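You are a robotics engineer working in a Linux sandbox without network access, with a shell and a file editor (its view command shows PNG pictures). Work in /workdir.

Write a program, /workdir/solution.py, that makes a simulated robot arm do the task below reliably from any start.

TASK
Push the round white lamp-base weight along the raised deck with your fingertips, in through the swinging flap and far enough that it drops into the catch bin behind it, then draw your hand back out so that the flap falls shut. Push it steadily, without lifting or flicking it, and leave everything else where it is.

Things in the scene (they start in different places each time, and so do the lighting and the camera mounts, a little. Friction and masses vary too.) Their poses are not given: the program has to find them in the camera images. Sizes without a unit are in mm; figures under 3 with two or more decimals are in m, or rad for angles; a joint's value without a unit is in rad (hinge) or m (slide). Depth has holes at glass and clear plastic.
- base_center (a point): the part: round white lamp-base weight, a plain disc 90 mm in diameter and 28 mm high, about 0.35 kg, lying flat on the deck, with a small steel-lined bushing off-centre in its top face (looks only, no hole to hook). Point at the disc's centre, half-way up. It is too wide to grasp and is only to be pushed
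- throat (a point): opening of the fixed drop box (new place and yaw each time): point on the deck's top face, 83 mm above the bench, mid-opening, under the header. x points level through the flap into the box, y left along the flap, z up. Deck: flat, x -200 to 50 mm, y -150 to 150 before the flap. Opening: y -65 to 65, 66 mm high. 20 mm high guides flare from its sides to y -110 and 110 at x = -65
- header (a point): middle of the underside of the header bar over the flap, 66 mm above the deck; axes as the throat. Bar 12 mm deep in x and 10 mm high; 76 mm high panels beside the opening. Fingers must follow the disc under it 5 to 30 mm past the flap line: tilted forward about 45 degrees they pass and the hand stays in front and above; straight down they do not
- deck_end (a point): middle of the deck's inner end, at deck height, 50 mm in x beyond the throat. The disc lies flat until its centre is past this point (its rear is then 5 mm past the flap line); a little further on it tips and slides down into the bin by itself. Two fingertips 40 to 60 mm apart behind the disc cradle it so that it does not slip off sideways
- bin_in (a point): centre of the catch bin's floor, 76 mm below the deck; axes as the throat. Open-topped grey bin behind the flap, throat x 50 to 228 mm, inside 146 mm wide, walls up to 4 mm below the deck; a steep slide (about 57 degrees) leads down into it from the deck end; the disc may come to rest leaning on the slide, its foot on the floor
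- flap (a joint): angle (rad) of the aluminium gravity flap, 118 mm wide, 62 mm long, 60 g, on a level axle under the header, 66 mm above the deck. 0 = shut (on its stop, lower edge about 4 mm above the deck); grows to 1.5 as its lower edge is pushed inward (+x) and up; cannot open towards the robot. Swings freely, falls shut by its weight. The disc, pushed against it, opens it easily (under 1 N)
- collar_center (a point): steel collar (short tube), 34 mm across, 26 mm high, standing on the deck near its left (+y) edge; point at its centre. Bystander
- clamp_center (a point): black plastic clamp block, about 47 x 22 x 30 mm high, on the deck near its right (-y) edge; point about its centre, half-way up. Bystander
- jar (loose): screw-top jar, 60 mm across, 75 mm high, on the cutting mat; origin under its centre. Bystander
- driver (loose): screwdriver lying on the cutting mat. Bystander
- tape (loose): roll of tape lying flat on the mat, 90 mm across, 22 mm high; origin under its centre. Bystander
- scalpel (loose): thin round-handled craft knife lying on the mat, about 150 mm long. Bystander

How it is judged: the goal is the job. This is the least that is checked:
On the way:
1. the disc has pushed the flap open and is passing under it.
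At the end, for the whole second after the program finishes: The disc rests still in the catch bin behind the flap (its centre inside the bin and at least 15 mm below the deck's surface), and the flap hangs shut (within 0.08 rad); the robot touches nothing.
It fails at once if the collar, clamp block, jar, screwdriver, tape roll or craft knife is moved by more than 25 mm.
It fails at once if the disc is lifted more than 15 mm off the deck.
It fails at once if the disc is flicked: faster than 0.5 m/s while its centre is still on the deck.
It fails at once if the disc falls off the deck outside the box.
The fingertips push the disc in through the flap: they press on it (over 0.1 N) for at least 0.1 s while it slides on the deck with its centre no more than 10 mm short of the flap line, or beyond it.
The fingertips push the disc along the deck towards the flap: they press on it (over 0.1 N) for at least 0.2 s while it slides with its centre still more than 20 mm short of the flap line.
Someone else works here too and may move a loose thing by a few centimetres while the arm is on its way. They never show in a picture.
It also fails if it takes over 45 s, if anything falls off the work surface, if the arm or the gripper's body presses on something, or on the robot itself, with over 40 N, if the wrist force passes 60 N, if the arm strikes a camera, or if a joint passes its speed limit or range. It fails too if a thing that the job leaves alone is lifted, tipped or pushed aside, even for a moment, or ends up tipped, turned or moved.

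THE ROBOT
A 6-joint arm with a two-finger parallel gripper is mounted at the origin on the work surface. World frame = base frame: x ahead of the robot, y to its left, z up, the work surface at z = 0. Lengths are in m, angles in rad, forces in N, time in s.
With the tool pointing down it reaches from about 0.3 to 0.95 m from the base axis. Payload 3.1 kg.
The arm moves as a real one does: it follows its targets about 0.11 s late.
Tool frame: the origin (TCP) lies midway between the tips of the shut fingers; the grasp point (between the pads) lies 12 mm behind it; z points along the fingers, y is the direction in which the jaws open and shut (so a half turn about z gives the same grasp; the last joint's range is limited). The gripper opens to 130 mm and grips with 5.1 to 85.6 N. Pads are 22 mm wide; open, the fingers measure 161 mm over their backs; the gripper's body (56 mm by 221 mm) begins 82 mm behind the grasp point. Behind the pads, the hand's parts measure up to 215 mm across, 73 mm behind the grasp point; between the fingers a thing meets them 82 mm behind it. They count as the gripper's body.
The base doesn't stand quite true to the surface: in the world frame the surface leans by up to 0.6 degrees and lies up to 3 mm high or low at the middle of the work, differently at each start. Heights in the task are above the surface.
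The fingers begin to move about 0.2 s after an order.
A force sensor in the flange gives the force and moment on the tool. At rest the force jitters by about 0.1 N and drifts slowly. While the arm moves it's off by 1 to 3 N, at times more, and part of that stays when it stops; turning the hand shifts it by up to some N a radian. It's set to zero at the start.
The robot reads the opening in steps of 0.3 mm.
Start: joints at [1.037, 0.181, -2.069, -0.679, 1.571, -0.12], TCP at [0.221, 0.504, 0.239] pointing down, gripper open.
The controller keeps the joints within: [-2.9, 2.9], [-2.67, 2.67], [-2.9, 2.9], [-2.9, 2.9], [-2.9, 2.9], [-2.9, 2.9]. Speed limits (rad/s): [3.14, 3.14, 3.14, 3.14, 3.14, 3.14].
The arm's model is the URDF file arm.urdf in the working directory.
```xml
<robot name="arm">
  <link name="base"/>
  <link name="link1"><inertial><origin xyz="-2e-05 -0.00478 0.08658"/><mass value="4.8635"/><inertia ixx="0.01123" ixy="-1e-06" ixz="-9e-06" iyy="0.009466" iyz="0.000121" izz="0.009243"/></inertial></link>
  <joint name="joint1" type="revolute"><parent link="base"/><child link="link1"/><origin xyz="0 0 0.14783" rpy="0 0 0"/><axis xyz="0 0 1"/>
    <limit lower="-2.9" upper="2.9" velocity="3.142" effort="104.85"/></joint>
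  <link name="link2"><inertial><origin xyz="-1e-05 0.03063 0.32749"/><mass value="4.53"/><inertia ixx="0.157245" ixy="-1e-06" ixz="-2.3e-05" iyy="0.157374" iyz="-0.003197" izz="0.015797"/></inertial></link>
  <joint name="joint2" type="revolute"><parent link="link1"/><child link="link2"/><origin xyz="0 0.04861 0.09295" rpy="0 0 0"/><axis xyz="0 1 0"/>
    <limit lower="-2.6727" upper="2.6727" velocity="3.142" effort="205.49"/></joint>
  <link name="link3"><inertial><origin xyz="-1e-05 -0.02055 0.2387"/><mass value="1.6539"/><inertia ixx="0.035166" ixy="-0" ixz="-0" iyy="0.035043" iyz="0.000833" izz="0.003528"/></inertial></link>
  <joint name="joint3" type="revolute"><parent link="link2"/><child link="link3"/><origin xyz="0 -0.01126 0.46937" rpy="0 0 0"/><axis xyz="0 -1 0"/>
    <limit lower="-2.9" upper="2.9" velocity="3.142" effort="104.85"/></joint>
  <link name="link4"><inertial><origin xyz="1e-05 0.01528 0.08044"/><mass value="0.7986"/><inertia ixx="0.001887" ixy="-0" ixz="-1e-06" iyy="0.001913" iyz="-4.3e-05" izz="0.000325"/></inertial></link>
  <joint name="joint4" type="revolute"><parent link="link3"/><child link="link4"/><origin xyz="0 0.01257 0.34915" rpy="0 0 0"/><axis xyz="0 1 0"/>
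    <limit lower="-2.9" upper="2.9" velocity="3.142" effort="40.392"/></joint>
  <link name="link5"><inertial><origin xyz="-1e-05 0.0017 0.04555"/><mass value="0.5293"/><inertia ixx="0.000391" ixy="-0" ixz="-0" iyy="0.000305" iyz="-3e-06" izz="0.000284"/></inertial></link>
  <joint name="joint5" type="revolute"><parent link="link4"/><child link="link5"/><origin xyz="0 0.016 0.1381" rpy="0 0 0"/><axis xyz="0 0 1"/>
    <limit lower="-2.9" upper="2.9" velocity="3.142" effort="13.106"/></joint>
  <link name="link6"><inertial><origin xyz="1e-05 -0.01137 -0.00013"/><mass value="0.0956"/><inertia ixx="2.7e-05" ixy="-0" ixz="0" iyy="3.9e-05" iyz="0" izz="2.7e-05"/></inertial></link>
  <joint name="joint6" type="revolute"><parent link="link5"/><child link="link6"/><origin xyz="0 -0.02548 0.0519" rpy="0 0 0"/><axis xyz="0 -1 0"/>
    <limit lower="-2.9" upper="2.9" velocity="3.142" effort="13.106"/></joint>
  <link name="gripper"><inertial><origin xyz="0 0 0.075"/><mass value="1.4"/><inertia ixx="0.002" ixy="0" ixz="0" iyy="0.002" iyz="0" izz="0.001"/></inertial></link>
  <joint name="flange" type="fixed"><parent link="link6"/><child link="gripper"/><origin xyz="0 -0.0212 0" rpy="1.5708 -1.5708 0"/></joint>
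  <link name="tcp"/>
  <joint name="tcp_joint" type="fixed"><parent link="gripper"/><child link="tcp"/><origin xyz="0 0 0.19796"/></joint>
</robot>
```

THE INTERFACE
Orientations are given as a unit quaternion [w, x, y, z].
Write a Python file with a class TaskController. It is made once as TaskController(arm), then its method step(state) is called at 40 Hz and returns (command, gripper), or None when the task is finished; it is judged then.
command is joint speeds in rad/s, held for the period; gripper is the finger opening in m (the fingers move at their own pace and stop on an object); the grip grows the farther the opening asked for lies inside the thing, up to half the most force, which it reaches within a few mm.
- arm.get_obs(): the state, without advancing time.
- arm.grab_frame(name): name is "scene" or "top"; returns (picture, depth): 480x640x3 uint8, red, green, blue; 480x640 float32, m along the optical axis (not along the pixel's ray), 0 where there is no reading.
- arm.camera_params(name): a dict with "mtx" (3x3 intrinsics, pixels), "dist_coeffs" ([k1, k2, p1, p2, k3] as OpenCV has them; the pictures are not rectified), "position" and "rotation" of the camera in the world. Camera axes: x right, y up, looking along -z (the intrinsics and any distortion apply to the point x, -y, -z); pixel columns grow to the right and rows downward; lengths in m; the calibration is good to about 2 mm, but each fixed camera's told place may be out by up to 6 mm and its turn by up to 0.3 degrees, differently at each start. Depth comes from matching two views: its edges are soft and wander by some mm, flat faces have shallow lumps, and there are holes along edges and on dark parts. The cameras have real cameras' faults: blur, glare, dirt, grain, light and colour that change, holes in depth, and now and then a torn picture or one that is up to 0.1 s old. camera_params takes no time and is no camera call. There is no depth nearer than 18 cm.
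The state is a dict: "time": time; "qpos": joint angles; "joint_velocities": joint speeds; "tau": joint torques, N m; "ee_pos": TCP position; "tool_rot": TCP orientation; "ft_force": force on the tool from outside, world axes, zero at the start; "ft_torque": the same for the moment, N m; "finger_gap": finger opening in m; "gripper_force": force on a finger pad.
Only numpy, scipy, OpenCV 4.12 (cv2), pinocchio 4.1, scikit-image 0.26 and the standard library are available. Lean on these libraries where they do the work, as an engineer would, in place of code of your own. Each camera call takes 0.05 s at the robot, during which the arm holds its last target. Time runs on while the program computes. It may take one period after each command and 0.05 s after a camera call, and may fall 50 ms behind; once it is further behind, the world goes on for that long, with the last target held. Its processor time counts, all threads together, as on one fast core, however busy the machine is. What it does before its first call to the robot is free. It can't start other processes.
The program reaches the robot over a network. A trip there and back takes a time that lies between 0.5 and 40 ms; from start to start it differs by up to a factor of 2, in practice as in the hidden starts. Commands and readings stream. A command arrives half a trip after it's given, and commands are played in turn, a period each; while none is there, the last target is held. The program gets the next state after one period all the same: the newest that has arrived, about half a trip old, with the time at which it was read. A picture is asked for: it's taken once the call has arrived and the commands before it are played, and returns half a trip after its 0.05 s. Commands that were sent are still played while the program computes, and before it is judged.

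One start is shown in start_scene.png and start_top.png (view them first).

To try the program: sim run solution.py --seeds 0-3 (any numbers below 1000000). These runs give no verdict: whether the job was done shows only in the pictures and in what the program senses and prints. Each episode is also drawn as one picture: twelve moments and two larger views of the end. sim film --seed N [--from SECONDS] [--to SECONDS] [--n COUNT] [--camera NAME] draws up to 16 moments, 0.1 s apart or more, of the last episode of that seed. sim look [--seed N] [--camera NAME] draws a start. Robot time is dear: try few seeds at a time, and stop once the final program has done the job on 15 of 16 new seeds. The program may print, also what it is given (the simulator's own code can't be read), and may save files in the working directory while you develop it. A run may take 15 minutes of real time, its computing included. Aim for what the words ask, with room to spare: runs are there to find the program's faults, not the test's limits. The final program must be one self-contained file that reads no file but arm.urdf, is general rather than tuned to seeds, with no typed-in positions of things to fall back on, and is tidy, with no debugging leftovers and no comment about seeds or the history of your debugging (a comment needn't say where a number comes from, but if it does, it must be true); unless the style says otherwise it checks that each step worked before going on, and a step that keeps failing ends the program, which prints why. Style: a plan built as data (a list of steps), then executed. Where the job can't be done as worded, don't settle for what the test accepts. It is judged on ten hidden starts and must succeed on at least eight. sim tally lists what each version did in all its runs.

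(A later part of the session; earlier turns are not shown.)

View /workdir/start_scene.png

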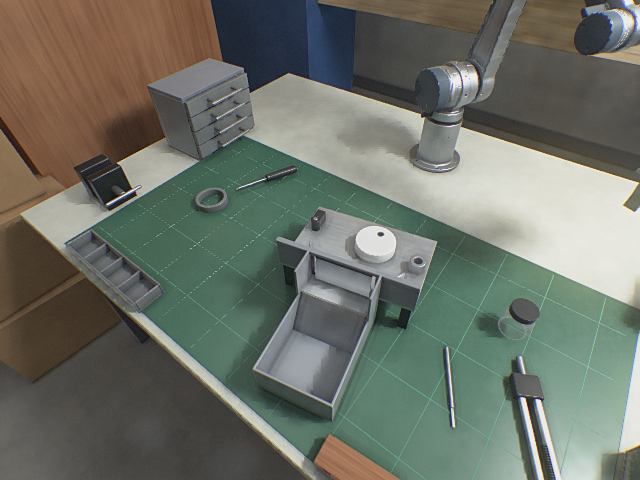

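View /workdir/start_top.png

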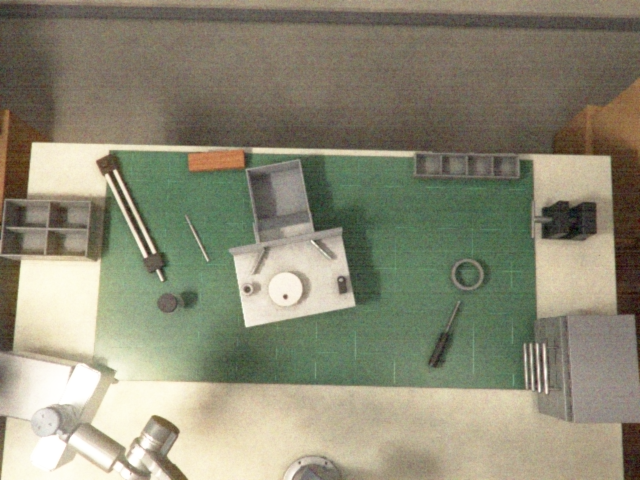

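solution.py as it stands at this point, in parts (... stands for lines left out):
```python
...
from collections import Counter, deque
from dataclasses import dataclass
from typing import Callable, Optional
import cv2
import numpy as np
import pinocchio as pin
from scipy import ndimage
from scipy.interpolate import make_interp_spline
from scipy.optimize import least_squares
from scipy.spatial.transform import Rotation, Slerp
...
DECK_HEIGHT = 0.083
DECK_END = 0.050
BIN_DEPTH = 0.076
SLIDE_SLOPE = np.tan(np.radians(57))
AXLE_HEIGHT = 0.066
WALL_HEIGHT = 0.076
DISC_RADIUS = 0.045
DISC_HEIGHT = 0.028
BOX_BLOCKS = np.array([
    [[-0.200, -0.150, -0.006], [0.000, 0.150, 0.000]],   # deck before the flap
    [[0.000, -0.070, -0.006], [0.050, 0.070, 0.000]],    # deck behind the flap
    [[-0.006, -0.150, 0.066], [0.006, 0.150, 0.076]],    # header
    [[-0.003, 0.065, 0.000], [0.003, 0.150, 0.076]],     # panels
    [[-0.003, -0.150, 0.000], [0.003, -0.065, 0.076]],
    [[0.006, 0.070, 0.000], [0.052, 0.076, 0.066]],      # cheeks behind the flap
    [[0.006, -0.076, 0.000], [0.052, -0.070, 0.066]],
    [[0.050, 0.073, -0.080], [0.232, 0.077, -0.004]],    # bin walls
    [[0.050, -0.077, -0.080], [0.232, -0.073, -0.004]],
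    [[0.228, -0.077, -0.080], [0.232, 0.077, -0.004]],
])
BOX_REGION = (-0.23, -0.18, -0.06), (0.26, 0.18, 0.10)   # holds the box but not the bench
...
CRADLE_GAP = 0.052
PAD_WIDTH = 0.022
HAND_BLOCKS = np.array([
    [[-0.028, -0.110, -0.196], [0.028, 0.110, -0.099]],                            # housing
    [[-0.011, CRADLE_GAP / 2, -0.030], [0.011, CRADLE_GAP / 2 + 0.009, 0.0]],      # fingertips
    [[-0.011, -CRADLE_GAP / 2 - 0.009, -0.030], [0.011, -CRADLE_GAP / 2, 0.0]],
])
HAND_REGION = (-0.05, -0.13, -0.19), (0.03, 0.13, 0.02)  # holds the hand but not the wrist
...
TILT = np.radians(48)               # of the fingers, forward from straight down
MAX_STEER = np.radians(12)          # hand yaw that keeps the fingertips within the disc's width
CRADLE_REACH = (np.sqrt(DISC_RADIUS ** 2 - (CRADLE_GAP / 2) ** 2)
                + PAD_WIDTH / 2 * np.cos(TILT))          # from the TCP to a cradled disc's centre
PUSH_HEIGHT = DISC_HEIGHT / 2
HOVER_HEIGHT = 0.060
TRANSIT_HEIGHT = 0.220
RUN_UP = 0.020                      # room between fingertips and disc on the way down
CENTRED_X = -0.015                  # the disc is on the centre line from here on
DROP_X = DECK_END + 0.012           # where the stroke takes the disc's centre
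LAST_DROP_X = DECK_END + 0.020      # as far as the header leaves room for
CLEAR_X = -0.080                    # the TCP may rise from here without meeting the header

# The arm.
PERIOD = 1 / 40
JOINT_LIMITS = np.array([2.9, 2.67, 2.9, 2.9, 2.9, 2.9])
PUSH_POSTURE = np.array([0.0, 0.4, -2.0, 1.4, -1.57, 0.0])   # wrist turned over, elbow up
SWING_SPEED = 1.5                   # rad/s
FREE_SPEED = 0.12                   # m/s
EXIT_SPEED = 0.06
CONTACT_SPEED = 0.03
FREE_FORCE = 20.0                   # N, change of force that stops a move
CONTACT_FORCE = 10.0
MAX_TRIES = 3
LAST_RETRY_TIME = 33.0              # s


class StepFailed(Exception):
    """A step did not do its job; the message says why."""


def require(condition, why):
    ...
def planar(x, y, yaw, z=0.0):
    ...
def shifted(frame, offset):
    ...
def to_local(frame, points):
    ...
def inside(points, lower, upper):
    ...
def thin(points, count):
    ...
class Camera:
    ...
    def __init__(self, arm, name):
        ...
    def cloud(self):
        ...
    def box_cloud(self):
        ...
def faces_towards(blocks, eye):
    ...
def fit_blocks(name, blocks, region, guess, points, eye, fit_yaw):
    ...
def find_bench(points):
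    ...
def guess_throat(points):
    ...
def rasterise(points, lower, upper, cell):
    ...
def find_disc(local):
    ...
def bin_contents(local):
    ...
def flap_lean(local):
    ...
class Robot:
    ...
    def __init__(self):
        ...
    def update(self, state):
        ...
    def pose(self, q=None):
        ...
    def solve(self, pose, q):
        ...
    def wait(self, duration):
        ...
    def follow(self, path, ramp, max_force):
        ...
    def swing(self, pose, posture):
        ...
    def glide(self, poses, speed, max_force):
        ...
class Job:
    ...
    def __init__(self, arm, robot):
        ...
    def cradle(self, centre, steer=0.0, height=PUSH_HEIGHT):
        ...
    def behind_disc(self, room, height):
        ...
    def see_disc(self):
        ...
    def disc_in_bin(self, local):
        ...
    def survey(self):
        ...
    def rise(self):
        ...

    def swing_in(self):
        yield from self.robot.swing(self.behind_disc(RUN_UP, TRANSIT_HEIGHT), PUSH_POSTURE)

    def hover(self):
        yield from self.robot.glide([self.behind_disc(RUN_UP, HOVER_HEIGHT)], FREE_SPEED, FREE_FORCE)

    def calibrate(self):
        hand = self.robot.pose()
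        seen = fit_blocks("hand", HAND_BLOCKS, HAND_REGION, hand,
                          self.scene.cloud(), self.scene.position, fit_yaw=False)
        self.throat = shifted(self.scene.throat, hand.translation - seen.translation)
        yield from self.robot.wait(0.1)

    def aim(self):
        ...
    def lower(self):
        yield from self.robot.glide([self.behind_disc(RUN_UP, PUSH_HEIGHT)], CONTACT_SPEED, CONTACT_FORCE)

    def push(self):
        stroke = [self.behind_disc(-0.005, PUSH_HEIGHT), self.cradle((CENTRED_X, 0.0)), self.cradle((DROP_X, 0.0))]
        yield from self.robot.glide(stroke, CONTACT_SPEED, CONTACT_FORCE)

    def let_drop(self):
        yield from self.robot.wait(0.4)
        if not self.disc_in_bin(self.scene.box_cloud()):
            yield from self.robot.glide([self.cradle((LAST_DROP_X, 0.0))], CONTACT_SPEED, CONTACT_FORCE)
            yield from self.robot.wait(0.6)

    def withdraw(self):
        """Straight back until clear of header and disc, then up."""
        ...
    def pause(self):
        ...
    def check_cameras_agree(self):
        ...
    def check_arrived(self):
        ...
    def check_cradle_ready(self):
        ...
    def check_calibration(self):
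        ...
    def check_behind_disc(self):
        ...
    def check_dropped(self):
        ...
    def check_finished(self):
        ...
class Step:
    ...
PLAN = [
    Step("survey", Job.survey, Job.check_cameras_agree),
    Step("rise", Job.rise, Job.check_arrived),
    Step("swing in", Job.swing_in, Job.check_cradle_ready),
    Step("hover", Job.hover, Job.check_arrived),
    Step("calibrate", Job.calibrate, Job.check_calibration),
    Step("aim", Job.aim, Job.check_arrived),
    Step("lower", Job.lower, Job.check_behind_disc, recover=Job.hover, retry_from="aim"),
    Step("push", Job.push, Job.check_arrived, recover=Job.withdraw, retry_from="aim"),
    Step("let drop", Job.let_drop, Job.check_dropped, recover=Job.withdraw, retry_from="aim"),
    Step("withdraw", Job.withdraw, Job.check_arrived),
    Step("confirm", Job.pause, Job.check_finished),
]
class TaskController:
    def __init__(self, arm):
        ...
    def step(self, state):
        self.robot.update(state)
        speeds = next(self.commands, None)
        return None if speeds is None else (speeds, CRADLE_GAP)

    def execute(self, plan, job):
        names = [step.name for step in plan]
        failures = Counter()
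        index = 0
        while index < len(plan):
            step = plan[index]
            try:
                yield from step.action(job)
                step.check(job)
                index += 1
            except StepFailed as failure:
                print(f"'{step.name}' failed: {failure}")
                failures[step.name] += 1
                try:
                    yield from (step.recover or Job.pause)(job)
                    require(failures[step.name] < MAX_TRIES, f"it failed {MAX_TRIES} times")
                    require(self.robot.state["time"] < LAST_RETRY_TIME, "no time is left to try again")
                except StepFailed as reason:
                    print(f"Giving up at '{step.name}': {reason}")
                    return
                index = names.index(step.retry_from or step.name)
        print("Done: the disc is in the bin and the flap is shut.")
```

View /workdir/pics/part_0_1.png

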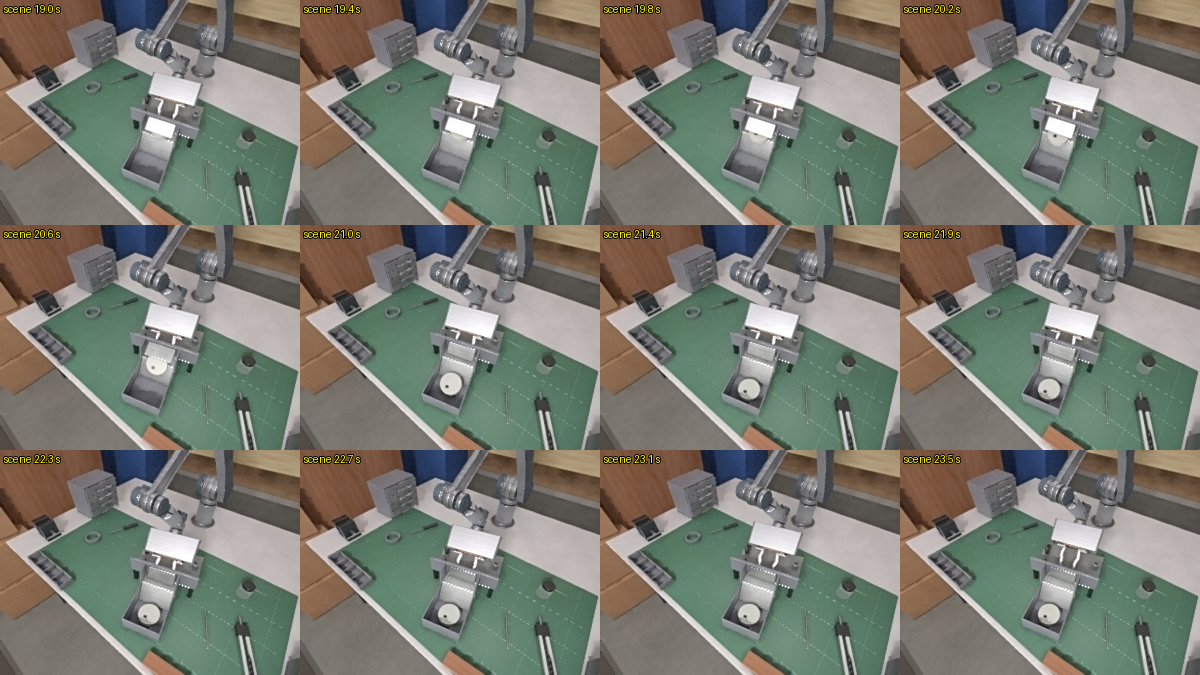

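```bash
cd /workdir; python - <<'E'
s=open('solution.py').read()
s=s.replace("DECK_END + 0.012 ","DECK_END + 0.016 ").replace("DECK_END + 0.020 ","DECK_END + 0.022 ")
s=s.replace("LAST_RETRY_TIME = 33.0              # s","TIME_LIMIT = 43.5                   # s")
s=s.replace('''                    require(self.robot.state["time"] < LAST_RETRY_TIME, "no time is left to try again")\n''','')
s=s.replace('''        self.robot.update(state)
''','''        if state["time"] > TIME_LIMIT:
            print("Giving up: out of time")
            return None
        self.robot.update(state)
''')
open('solution.py','w').write(s)
E
cat > tail_fault.py <<'E'

DROP_X = 0.045
_n = [0]
def bad_aim(job):
    job.disc = job.see_disc()
    if not _n[0]: job.disc = job.disc + (-0.012, -0.02)
    _n[0] += 1
    yield from job.hover()
def probe(job):
    try:
        yield from job.robot.glide([job.behind_disc(0.012, 0.012)], 0.02, 8)
        yield from job.robot.glide([job.behind_disc(0.012, 0.002)], 0.004, 4)
    except StepFailed as e: print('probe', e)
    yield from job.lower()
PLAN[5] = Step("aim", bad_aim, Job.check_arrived)
PLAN.insert(7, Step("probe", probe, Job.check_arrived))
E
cat solution.py tail_fault.py tail_log.py > dev.py; sim run dev.py --seeds 3-4; python - <<'E'
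import pickle,glob,numpy as np
np.set_printoptions(precision=1,suppress=True)
for f in sorted(glob.glob('data/l_*'))[-2:]:
    print(f)
    for n,st,F,d in pickle.load(open(f,'rb'))[::4]:
        if n in('probe','let drop'): print(n,round(st['time'],2),(st['ee_pos']-F[:3,3])@F[:3,:3]*1e3,st['ft_force']@F[:3,:3])
E
```

```text
seed 3: ran (40.04 s, 0.24 s of it while the program computed)
  peaks (forces smoothed over 0.04 s; joint_speed as a share of its limit): {'wrist_N': 7.0, 'joint_speed': 0.52}
  printed:
    'lower' failed: the disc has moved by 23 mm
    probe the hand met 5 N of resistance
    Done: the disc is in the bin and the flap is shut.
    cal [-1.6  1.6  1.2] throat [0.6275 0.0572 0.0824] disc [-0.124 -0.032] bin 1360 37 [ 0.181  0.009 -0.048] flap -0.007
seed 4: ran (39.09 s, 0.26 s of it while the program computed)
  peaks (forces smoothed over 0.04 s; joint_speed as a share of its limit): {'wrist_N': 7.78, 'joint_speed': 0.53}
  printed:
    'lower' failed: the disc has moved by 23 mm
    probe the hand met 5 N of resistance
    Done: the disc is in the bin and the flap is shut.
    cal [ 4.4  0.9 -2.1] throat [0.65   0.0028 0.0858] disc [-0.116 -0.011] bin 1264 50 [ 0.164  0.008 -0.049] flap -0.003
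seed 3 drawn, picture: /workdir/pics/film_13_3.png
seed 4 drawn, picture: /workdir/pics/film_13_4.png
2 run
data/l_1799219719107977718.pkl
probe 18.71 [-179.8  -14.4   14. ] [2.6 0.9 1.4]
probe 18.81 [-179.8  -14.4   14. ] [2.7 0.6 1.6]
probe 18.91 [-179.9  -14.5   13.6] [2.5 0.6 1.8]
probe 19.01 [-180.   -14.8   13. ] [2.  0.6 1.3]
probe 19.11 [-178.5  -14.6   12.7] [2.1 0.5 0.8]
probe 19.21 [-176.2  -14.2   12.6] [1.7 0.6 1.3]
probe 19.31 [-174.3  -13.9   12.4] [2.  0.5 0.9]
probe 19.41 [-173.1  -13.7   12.1] [2.  0.5 1.3]
probe 19.51 [-172.4  -13.6   12. ] [1.7 0.5 1.4]
probe 19.61 [-172.1  -13.5   11.9] [2.1 0.7 1.2]
probe 19.71 [-172.   -13.5   12. ] [1.8 1.1 1.4]
probe 19.81 [-172.   -13.5   12. ] [1.9 0.9 1.1]
probe 19.91 [-172.   -13.5   12. ] [1.5 1.  1.1]
probe 20.01 [-172.   -13.5   12. ] [2.  0.9 1.3]
probe 20.11 [-172.   -13.5   12. ] [1.6 0.9 1.1]
probe 20.21 [-172.   -13.5   11.9] [1.8 1.  1.4]
probe 20.31 [-172.1  -13.5   11.7] [2.  0.7 1.4]
probe 20.41 [-172.2  -13.5   11.5] [2.1 1.1 1.4]
probe 20.51 [-172.1  -13.5   11.2] [2.  1.  1.4]
probe 20.61 [-171.6  -13.4   11. ] [1.8 0.7 1.5]
probe 20.71 [-171.2  -13.3   10.7] [1.9 0.4 1.7]
probe 20.81 [-171.2  -13.3   10.3] [1.7 0.6 1.4]
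probe 20.91 [-171.5  -13.4    9.7] [2.  0.5 1.6]
probe 21.01 [-171.7  -13.4    9.2] [1.9 0.8 1.2]
probe 21.11 [-171.9  -13.5    8.7] [2.1 0.6 1.5]
probe 21.21 [-171.9  -13.5    8.3] [1.8 0.4 1.5]
probe 21.31 [-172.   -13.5    7.9] [2.2 0.5 1.8]
probe 21.41 [-172.   -13.5    7.5] [1.2 0.5 3. ]
probe 21.51 [-171.9  -13.5    7.3] [0.4 0.7 6.8]
probe 21.61 [-171.9  -13.5    7.2] [-0.6 -0.   9. ]
probe 21.71 [-171.9  -13.5    7.2] [-0.3  0.2  9.1]
probe 21.81 [-171.9  -13.5    7.2] [-0.4  0.1  9.2]
probe 21.91 [-171.9  -13.5    7.2] [-0.5 -0.2  9.1]
probe 22.01 [-171.9  -13.5    7.2] [-0.5  0.3  8.8]
probe 22.11 [-171.9  -13.5    7.2] [-0.2  0.2  8.8]
probe 22.21 [-171.9  -13.5    7.2] [-0.4  0.2  9. ]
probe 22.31 [-171.9  -13.5    7.3] [0.6 0.7 6.2]
probe 22.41 [-172.9  -13.8    7.8] [2.1 1.4 1.2]
probe 22.51 [-174.8  -14.3    9.2] [2.4 0.9 1.2]
probe 22.61 [-176.6  -14.7   11.1] [2.8 0.8 0.6]
probe 22.71 [-178.2  -14.5   12.8] [2.8 0.4 1.1]
probe 22.81 [-179.3  -14.3   13.8] [1.9 0.5 1.1]
probe 22.91 [-179.9  -14.1   14.3] [2.6 0.7 1.1]
probe 23.01 [-180.   -14.    14.4] [2.5 0.6 0.9]
probe 23.11 [-180.1  -13.9   14.5] [2.8 0.9 1. ]
probe 23.21 [-180.1  -13.9   14.5] [2.4 0.7 1. ]
let drop 30.21 [ 0.9 -0.  14. ] [0.7 0.4 1.1]
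let drop 30.31 [ 0.9 -0.  14. ] [0.8 0.1 1. ]
let drop 30.41 [ 0.9 -0.  14. ] [0.7 0.6 0.8]
let drop 30.51 [ 0.9 -0.  14. ] [0.6 0.4 1.4]
let drop 30.84 [ 0.9 -0.  14. ] [0.8 0.4 1.5]
let drop 30.94 [ 0.9 -0.  14. ] [0.7 0.2 1.1]
let drop 31.04 [ 1.3  0.  14. ] [-0.   0.7  1.2]
let drop 31.14 [ 2.3  0.  14. ] [0.4 0.6 1.5]
let drop 31.24 [ 4.1  0.  14. ] [0.6 0.2 1.5]
let drop 31.34 [ 6.5  0.  14.1] [0.9 0.6 1.8]
let drop 31.44 [ 9.4 -0.  14.1] [0.3 0.7 1.9]
let drop 31.54 [12.4 -0.  14.1] [0.9 0.4 2.8]
let drop 31.64 [15.4 -0.  14.1] [1.3 0.3 1.3]
let drop 31.74 [18.3 -0.1 14. ] [1.3 0.9 1.2]
let drop 31.84 [21.  -0.1 13.9] [0.2 1.1 2.9]
let drop 31.94 [23.7 -0.1 13.9] [1.8 0.5 1.2]
let drop 32.04 [25.8 -0.1 13.9] [1.5 0.5 1.5]
let drop 32.14 [27.1 -0.1 14. ] [1.2 0.7 0.7]
let drop 32.24 [27.8 -0.1 14. ] [1.2 0.7 1. ]
let drop 32.34 [27.9 -0.1 14. ] [1.3 0.6 0.9]
let drop 32.44 [27.9 -0.1 14. ] [1.2 0.3 0.9]
let drop 32.54 [27.9 -0.1 14. ] [1.5 0.6 1. ]
let drop 32.64 [27.9 -0.1 14. ] [1.1 0.3 1. ]
let drop 32.74 [27.9 -0.1 14. ] [1.1 0.5 0.8]
let drop 32.84 [27.9 -0.1 14. ] [1.  0.4 0.8]
let drop 32.94 [27.9 -0.1 14. ] [1.1 0.2 0.9]
let drop 33.04 [27.9 -0.1 14. ] [1.4 0.4 0.8]
let drop 33.14 [27.9 -0.1 14. ] [1.3 0.2 1. ]
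data/l_1799219719537252285.pkl
probe 18.53 [-187.2  -41.3   14. ] [-1.1 -0.7 -0.5]
probe 19.1 [-187.2  -41.3   14. ] [-1.  -1.  -0.5]
probe 19.2 [-187.3  -41.3   13.9] [-1.  -1.  -0.8]
probe 19.3 [-187.3  -40.9   13.6] [-1.3 -0.7 -0.3]
probe 19.4 [-187.2  -40.3   13. ] [-1.7 -1.  -0.9]
probe 19.5 [-185.5  -40.3   12.8] [-1.8 -1.2 -0.9]
probe 19.6 [-183.4  -40.4   12.6] [-1.7 -0.8 -0.9]
probe 19.7 [-181.6  -40.3   12.3] [-1.1 -0.4 -0.7]
probe 19.8 [-180.4  -40.3   12.1] [-1.6 -0.7 -0.9]
probe 19.9 [-179.7  -40.2   12. ] [-1.9 -0.3 -0.5]
probe 20.0 [-179.4  -40.2   11.9] [-1.9  0.1 -0.2]
probe 20.1 [-179.3  -40.3   12. ] [-1.5 -0.4 -0.8]
probe 20.2 [-179.3  -40.3   12. ] [-1.6 -0.1 -0.8]
probe 20.3 [-179.3  -40.3   12. ] [-1.7 -0.1 -0.5]
probe 20.4 [-179.3  -40.3   12. ] [-1.6 -0.  -0.8]
probe 20.5 [-179.3  -40.3   12. ] [-1.8 -0.2 -0.9]
probe 20.6 [-179.2  -40.3   11.9] [-1.7 -0.5 -0.7]
probe 20.7 [-179.1  -40.4   11.7] [-1.9 -0.3 -0.5]
probe 20.8 [-179.   -40.5   11.4] [-1.9 -0.1 -0.5]
probe 20.9 [-178.8  -40.6   11.1] [-1.7 -0.6 -1. ]
probe 21.0 [-178.7  -40.7   10.8] [-1.6 -0.1 -0.6]
probe 21.1 [-178.5  -40.8   10.4] [-1.8 -0.3 -0.5]
probe 21.2 [-178.4  -40.9   10.1] [-1.2 -0.3 -0.7]
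probe 21.3 [-178.7  -40.7    9.5] [-1.8 -0.6 -0.5]
probe 21.4 [-178.9  -40.5    9.1] [-1.6 -0.9 -0.4]
probe 21.5 [-179.1  -40.5    8.6] [-1.6 -0.6 -0.6]
probe 21.6 [-179.1  -40.3    8.2] [-1.7 -0.3 -0.6]
probe 21.7 [-179.2  -40.3    7.8] [-1.3 -0.5 -0.5]
probe 21.8 [-179.2  -40.3    7.3] [-1.4 -0.8 -0.7]
probe 21.9 [-179.2  -40.3    7. ] [-2.  -1.1  0.8]
probe 22.0 [-179.2  -40.3    6.8] [-2.5 -0.8  4.8]
probe 22.1 [-179.2  -40.3    6.8] [-3.1 -0.7  5.8]
probe 22.2 [-179.2  -40.3    6.8] [-3.2 -0.3  5.2]
probe 22.3 [-179.2  -40.3    6.8] [-3.1 -0.7  5.2]
probe 22.4 [-179.2  -40.3    6.8] [-3.2 -0.6  5.3]
probe 22.5 [-179.2  -40.3    6.8] [-2.7 -0.6  5.2]
probe 22.6 [-179.2  -40.3    6.8] [-3.  -0.6  5.5]
probe 22.7 [-179.2  -40.3    6.8] [-3.  -0.4  5.5]
probe 22.8 [-179.3  -40.3    6.9] [-1.3 -0.5  4.5]
probe 22.9 [-180.2  -40.3    7.4] [-1.5 -0.3 -0.9]
probe 23.0 [-182.3  -40.2    8.9] [-1.  -0.8 -1.3]
probe 23.1 [-184.1  -40.6   10.9] [-1.7 -0.1 -1.1]
probe 23.2 [-185.6  -41.    12.6] [-0.9 -0.3 -1.3]
probe 23.3 [-186.6  -41.3   13.7] [-0.5 -0.6 -1.5]
probe 23.4 [-187.1  -41.4   14.2] [-0.9 -0.6 -1.3]
probe 23.5 [-187.2  -41.5   14.4] [-0.8 -0.8 -1.7]
probe 23.6 [-187.2  -41.5   14.4] [-1.  -0.6 -1.4]
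probe 23.7 [-187.2  -41.5   14.4] [-1.1 -0.3 -1.3]
let drop 31.1 [ 0.9  0.  14. ] [-2.9 -0.4 -1.1]
let drop 31.2 [ 0.9  0.  14. ] [-2.4 -0.1 -0.9]
let drop 31.3 [ 0.9  0.  14. ] [-2.5 -0.2 -0.8]
let drop 31.4 [ 0.9  0.  14. ] [-2.6 -0.1 -0.8]
let drop 31.5 [ 0.9  0.  14. ] [-2.5 -0.1 -0.8]
let drop 31.83 [ 0.9  0.  14. ] [-2.4 -0.2 -1.1]
let drop 31.93 [ 1.  0. 14.] [-2.7 -0.5 -1.4]
let drop 32.03 [ 1.7  0.  14. ] [-2.6 -0.7 -0.6]
let drop 32.13 [ 3.1  0.  14. ] [-3.  -0.7 -0.7]
let drop 32.23 [ 5.2  0.  14.1] [-2.6 -0.4 -1.2]
let drop 32.33 [ 8.   0.  14.1] [-3.  -0.6 -0.9]
let drop 32.43 [10.9  0.  14.1] [-2.9 -0.4 -0.4]
let drop 32.53 [13.8  0.  14.1] [-3.  -0.7  0.1]
let drop 32.63 [16.8 -0.  14.1] [-1.5 -0.7 -0.7]
let drop 32.73 [19.7 -0.  14. ] [-1.6 -0.2 -0.7]
let drop 32.83 [22.2  0.  13.8] [-2.2 -0.  -1. ]
let drop 32.93 [24.8  0.  13.9] [-1.9 -0.6 -1.1]
let drop 33.03 [26.5  0.1 14. ] [-1.9 -0.1 -1.3]
let drop 33.13 [27.5  0.  14. ] [-1.6  0.  -0.7]
let drop 33.23 [27.8  0.  14. ] [-1.9 -0.4 -0.6]
let drop 33.33 [27.9  0.  14. ] [-1.9 -0.2 -0.9]
let drop 33.43 [27.9  0.  14. ] [-1.9 -0.1 -0.9]
let drop 33.53 [27.9  0.  14. ] [-2.1 -0.1 -0.8]
let drop 33.63 [27.9  0.  14. ] [-2.2  0.3 -0.8]
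let drop 33.73 [27.9  0.  14. ] [-2.3  0.1 -0.6]
let drop 33.83 [27.9  0.  14. ] [-1.9 -0.1 -0.7]
let drop 33.93 [27.9  0.  14. ] [-2.2  0.1 -0.6]
let drop 34.03 [27.9  0.  14. ] [-1.8  0.  -0.7]
```

```bash
cd /workdir; python - <<'E'
s=open('solution.py').read()
s=s.replace("CONTACT_SPEED = 0.03\n","PUSH_SPEED = 0.03\nLOWER_SPEED = 0.02\n")
s=s.replace("PUSH_HEIGHT)], CONTACT_SPEED","PUSH_HEIGHT)], LOWER_SPEED").replace("CONTACT_SPEED","PUSH_SPEED")
s=s.replace('''        stroke = [self.behind_disc(-0.005, PUSH_HEIGHT), self.cradle((CENTRED_X, 0.0)), self.cradle((DROP_X, 0.0))]
''','''        """Seat the disc in the cradle, bring it to the centre line and carry on through the flap."""
        stroke = [self.behind_disc(-0.005, PUSH_HEIGHT),
                  self.cradle((CENTRED_X, 0.0)),
                  self.cradle((DROP_X, 0.0))]
''')
s=s.replace('''    def calibrate(self):
''','''    def calibrate(self):
        """Correct the box's place by the error with which the scene camera sees the hand."""
''').replace('''    def let_drop(self):
''','''    def let_drop(self):
        """Give the disc time to slide down, and push a little further if it has not."""
''')
open('solution.py','w').write(s)
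E
sim run solution.py --seeds 100-103
```

```text
seed 100: ran (26.95 s, 0.24 s of it while the program computed)
  peaks (forces smoothed over 0.04 s; joint_speed as a share of its limit): {'wrist_N': 2.31, 'joint_speed': 0.52}
  printed:
    Done: the disc is in the bin and the flap is shut.
seed 101: ran (28.42 s, 0.24 s of it while the program computed)
  peaks (forces smoothed over 0.04 s; joint_speed as a share of its limit): {'wrist_N': 2.26, 'joint_speed': 0.52}
  printed:
    Done: the disc is in the bin and the flap is shut.
seed 102: ran (27.5 s, 0.24 s of it while the program computed)
  peaks (forces smoothed over 0.04 s; joint_speed as a share of its limit): {'wrist_N': 1.83, 'joint_speed': 0.52}
  printed:
    Done: the disc is in the bin and the flap is shut.
seed 103: ran (27.79 s, 0.23 s of it while the program computed)
  peaks (forces smoothed over 0.04 s; joint_speed as a share of its limit): {'wrist_N': 2.15, 'joint_speed': 0.53}
  printed:
    Done: the disc is in the bin and the flap is shut.
seed 100 drawn, picture: /workdir/pics/film_17_100.png
seed 101 drawn, picture: /workdir/pics/film_17_101.png
seed 102 drawn, picture: /workdir/pics/film_17_102.png
seed 103 drawn, picture: /workdir/pics/film_17_103.png
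4 run
```

```bash
cd /workdir; cat > ends.py <<'E'
import cv2,glob,sys,numpy as np
o=[]
for s in range(int(sys.argv[1]),int(sys.argv[2])+1):
    im=cv2.imread(sorted(glob.glob(f'pics/film_*_{s}.png'))[-1])
    a=cv2.resize(im[60:210,70:240],(340,300),interpolation=cv2.INTER_CUBIC);b=im[795:1095,740:1080].copy()
    cv2.putText(a,str(s),(5,20),0,.7,(0,255,255),2);o.append(np.vstack([a,b]))
cv2.imwrite('pics/ends.png',np.vstack([np.hstack(o[i:i+4]) for i in range(0,len(o),4)]))
E
sim run solution.py --seeds 104-107 | grep -v drawn; python ends.py 100 107; sim tally
```

View /workdir/pics/ends.png

```text
seed 104: ran (27.52 s, 0.27 s of it while the program computed)
  peaks (forces smoothed over 0.04 s; joint_speed as a share of its limit): {'wrist_N': 1.88, 'joint_speed': 0.53}
  printed:
    Done: the disc is in the bin and the flap is shut.
seed 105: ran (28.31 s, 0.28 s of it while the program computed)
  peaks (forces smoothed over 0.04 s; joint_speed as a share of its limit): {'wrist_N': 1.19, 'joint_speed': 0.52}
  printed:
    Done: the disc is in the bin and the flap is shut.
seed 106: ran (27.57 s, 0.23 s of it while the program computed)
  peaks (forces smoothed over 0.04 s; joint_speed as a share of its limit): {'wrist_N': 2.1, 'joint_speed': 0.52}
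  printed:
    Done: the disc is in the bin and the flap is shut.
seed 107: ran (28.5 s, 0.23 s of it while the program computed)
  peaks (forces smoothed over 0.04 s; joint_speed as a share of its limit): {'wrist_N': 2.65, 'joint_speed': 0.52}
  printed:
    Done: the disc is in the bin and the flap is shut.
4 run
version 1, grab.py: 6 runs, on seeds 0-5; peak wrist force 0 N, highest fall 0 mm, largest shift of a thing to be left alone 0 mm
version 2, hover.py: 3 runs, on seeds 1-3; peak wrist force 1 N, highest fall 0 mm, largest shift of a thing to be left alone 0 mm
version 3, dev.py: 2 runs, on seeds 1-2; peak wrist force 2 N, highest fall 19 mm, largest shift of a thing to be left alone 0 mm
version 4, dev.py: 2 runs, on seeds 3-4; peak wrist force 8 N, highest fall 17 mm, largest shift of a thing to be left alone 0 mm
version 5, solution.py as it stands: 8 runs, on seeds 100-107; peak wrist force 3 N, highest fall 19 mm, largest shift of a thing to be left alone 0 mm
```

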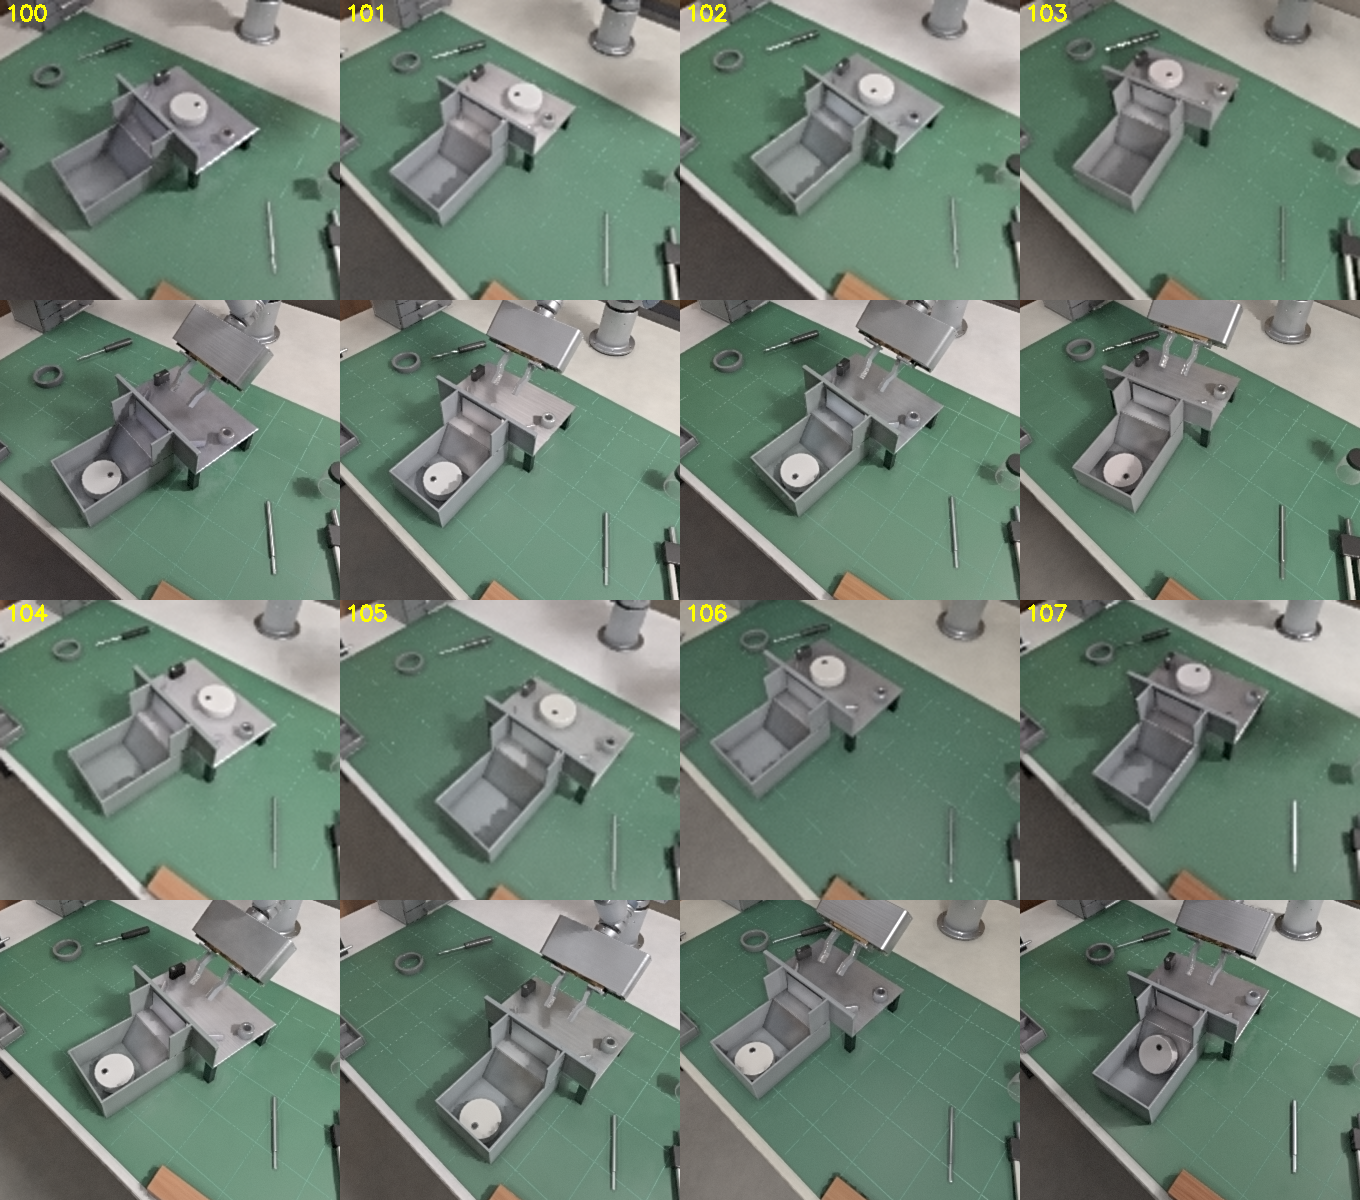

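```bash
cd /workdir; sim run solution.py --seeds 108-111 | grep -v drawn; sim run solution.py --seeds 112-115 | grep -v drawn; python ends.py 108 115; sim tally; for n in $(grep -oE '^[A-Z_]+ =' solution.py | tr -d ' ='); do [ $(grep -cw $n solution.py) -lt 2 ] && echo unused $n; done; awk 'length>115' solution.py
```

View /workdir/pics/ends.png

```text
seed 108: ran (28.52 s, 0.26 s of it while the program computed)
  peaks (forces smoothed over 0.04 s; joint_speed as a share of its limit): {'wrist_N': 1.93, 'joint_speed': 0.52}
  printed:
    Done: the disc is in the bin and the flap is shut.
seed 109: ran (27.85 s, 0.27 s of it while the program computed)
  peaks (forces smoothed over 0.04 s; joint_speed as a share of its limit): {'wrist_N': 1.86, 'joint_speed': 0.52}
  printed:
    Done: the disc is in the bin and the flap is shut.
seed 110: ran (28.17 s, 0.25 s of it while the program computed)
  peaks (forces smoothed over 0.04 s; joint_speed as a share of its limit): {'wrist_N': 1.96, 'joint_speed': 0.52}
  printed:
    Done: the disc is in the bin and the flap is shut.
seed 111: ran (28.3 s, 0.27 s of it while the program computed)
  peaks (forces smoothed over 0.04 s; joint_speed as a share of its limit): {'wrist_N': 3.02, 'joint_speed': 0.52}
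  printed:
    Done: the disc is in the bin and the flap is shut.
4 run
seed 112: ran (28.14 s, 0.25 s of it while the program computed)
  peaks (forces smoothed over 0.04 s; joint_speed as a share of its limit): {'wrist_N': 1.67, 'joint_speed': 0.53}
  printed:
    Done: the disc is in the bin and the flap is shut.
seed 113: ran (28.21 s, 0.23 s of it while the program computed)
  peaks (forces smoothed over 0.04 s; joint_speed as a share of its limit): {'wrist_N': 1.1, 'joint_speed': 0.52}
  printed:
    Done: the disc is in the bin and the flap is shut.
seed 114: ran (27.9 s, 0.25 s of it while the program computed)
  peaks (forces smoothed over 0.04 s; joint_speed as a share of its limit): {'wrist_N': 2.08, 'joint_speed': 0.52}
  printed:
    Done: the disc is in the bin and the flap is shut.
seed 115: ran (28.99 s, 0.26 s of it while the program computed)
  peaks (forces smoothed over 0.04 s; joint_speed as a share of its limit): {'wrist_N': 1.44, 'joint_speed': 0.52}
  printed:
    Done: the disc is in the bin and the flap is shut.
4 run
version 1, grab.py: 6 runs, on seeds 0-5; peak wrist force 0 N, highest fall 0 mm, largest shift of a thing to be left alone 0 mm
version 2, hover.py: 3 runs, on seeds 1-3; peak wrist force 1 N, highest fall 0 mm, largest shift of a thing to be left alone 0 mm
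version 3, dev.py: 2 runs, on seeds 1-2; peak wrist force 2 N, highest fall 19 mm, largest shift of a thing to be left alone 0 mm
version 4, dev.py: 2 runs, on seeds 3-4; peak wrist force 8 N, highest fall 17 mm, largest shift of a thing to be left alone 0 mm
version 5, solution.py as it stands: 16 runs, on seeds 100-115; peak wrist force 3 N, highest fall 19 mm, largest shift of a thing to be left alone 0 mm
```

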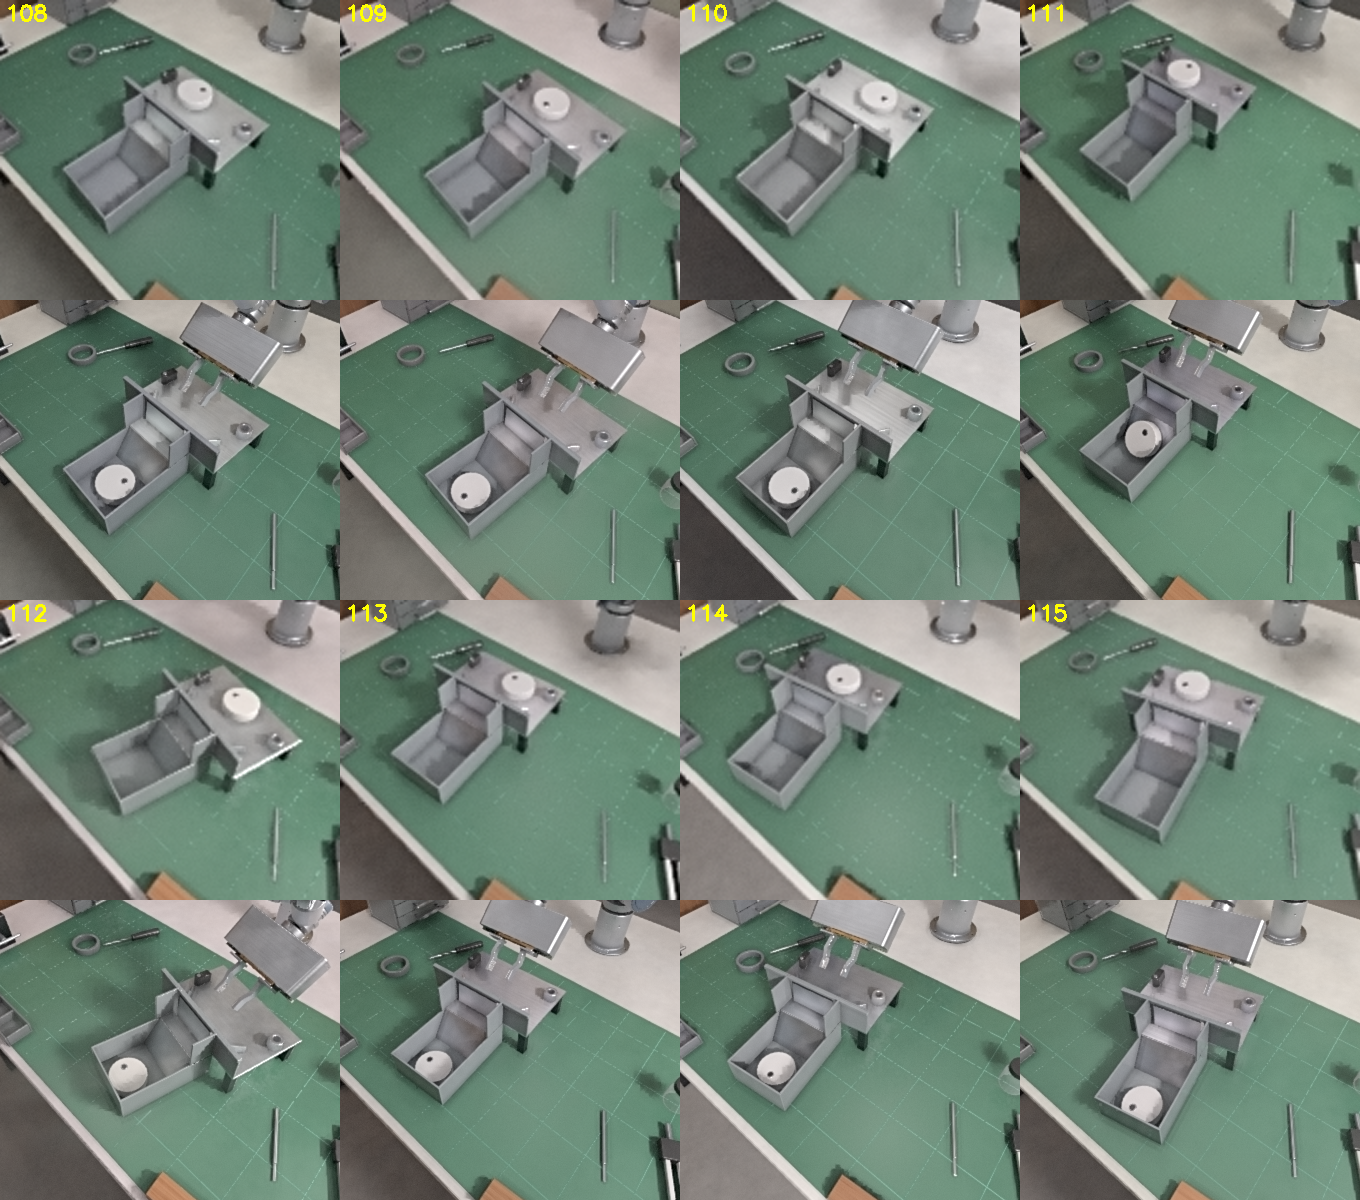

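```bash
cd /workdir; mkdir -p dev; for f in *.py; do [ $f = solution.py ] || mv $f dev/; done; mv data dev/; rm -rf __pycache__; ls; sim tally | tail -1
```

```text
arm.urdf
dev
pics
solution.py
start_scene.png
start_top.png
version 5, solution.py as it stands: 16 runs, on seeds 100-115; peak wrist force 3 N, highest fall 19 mm, largest shift of a thing to be left alone 0 mm
```

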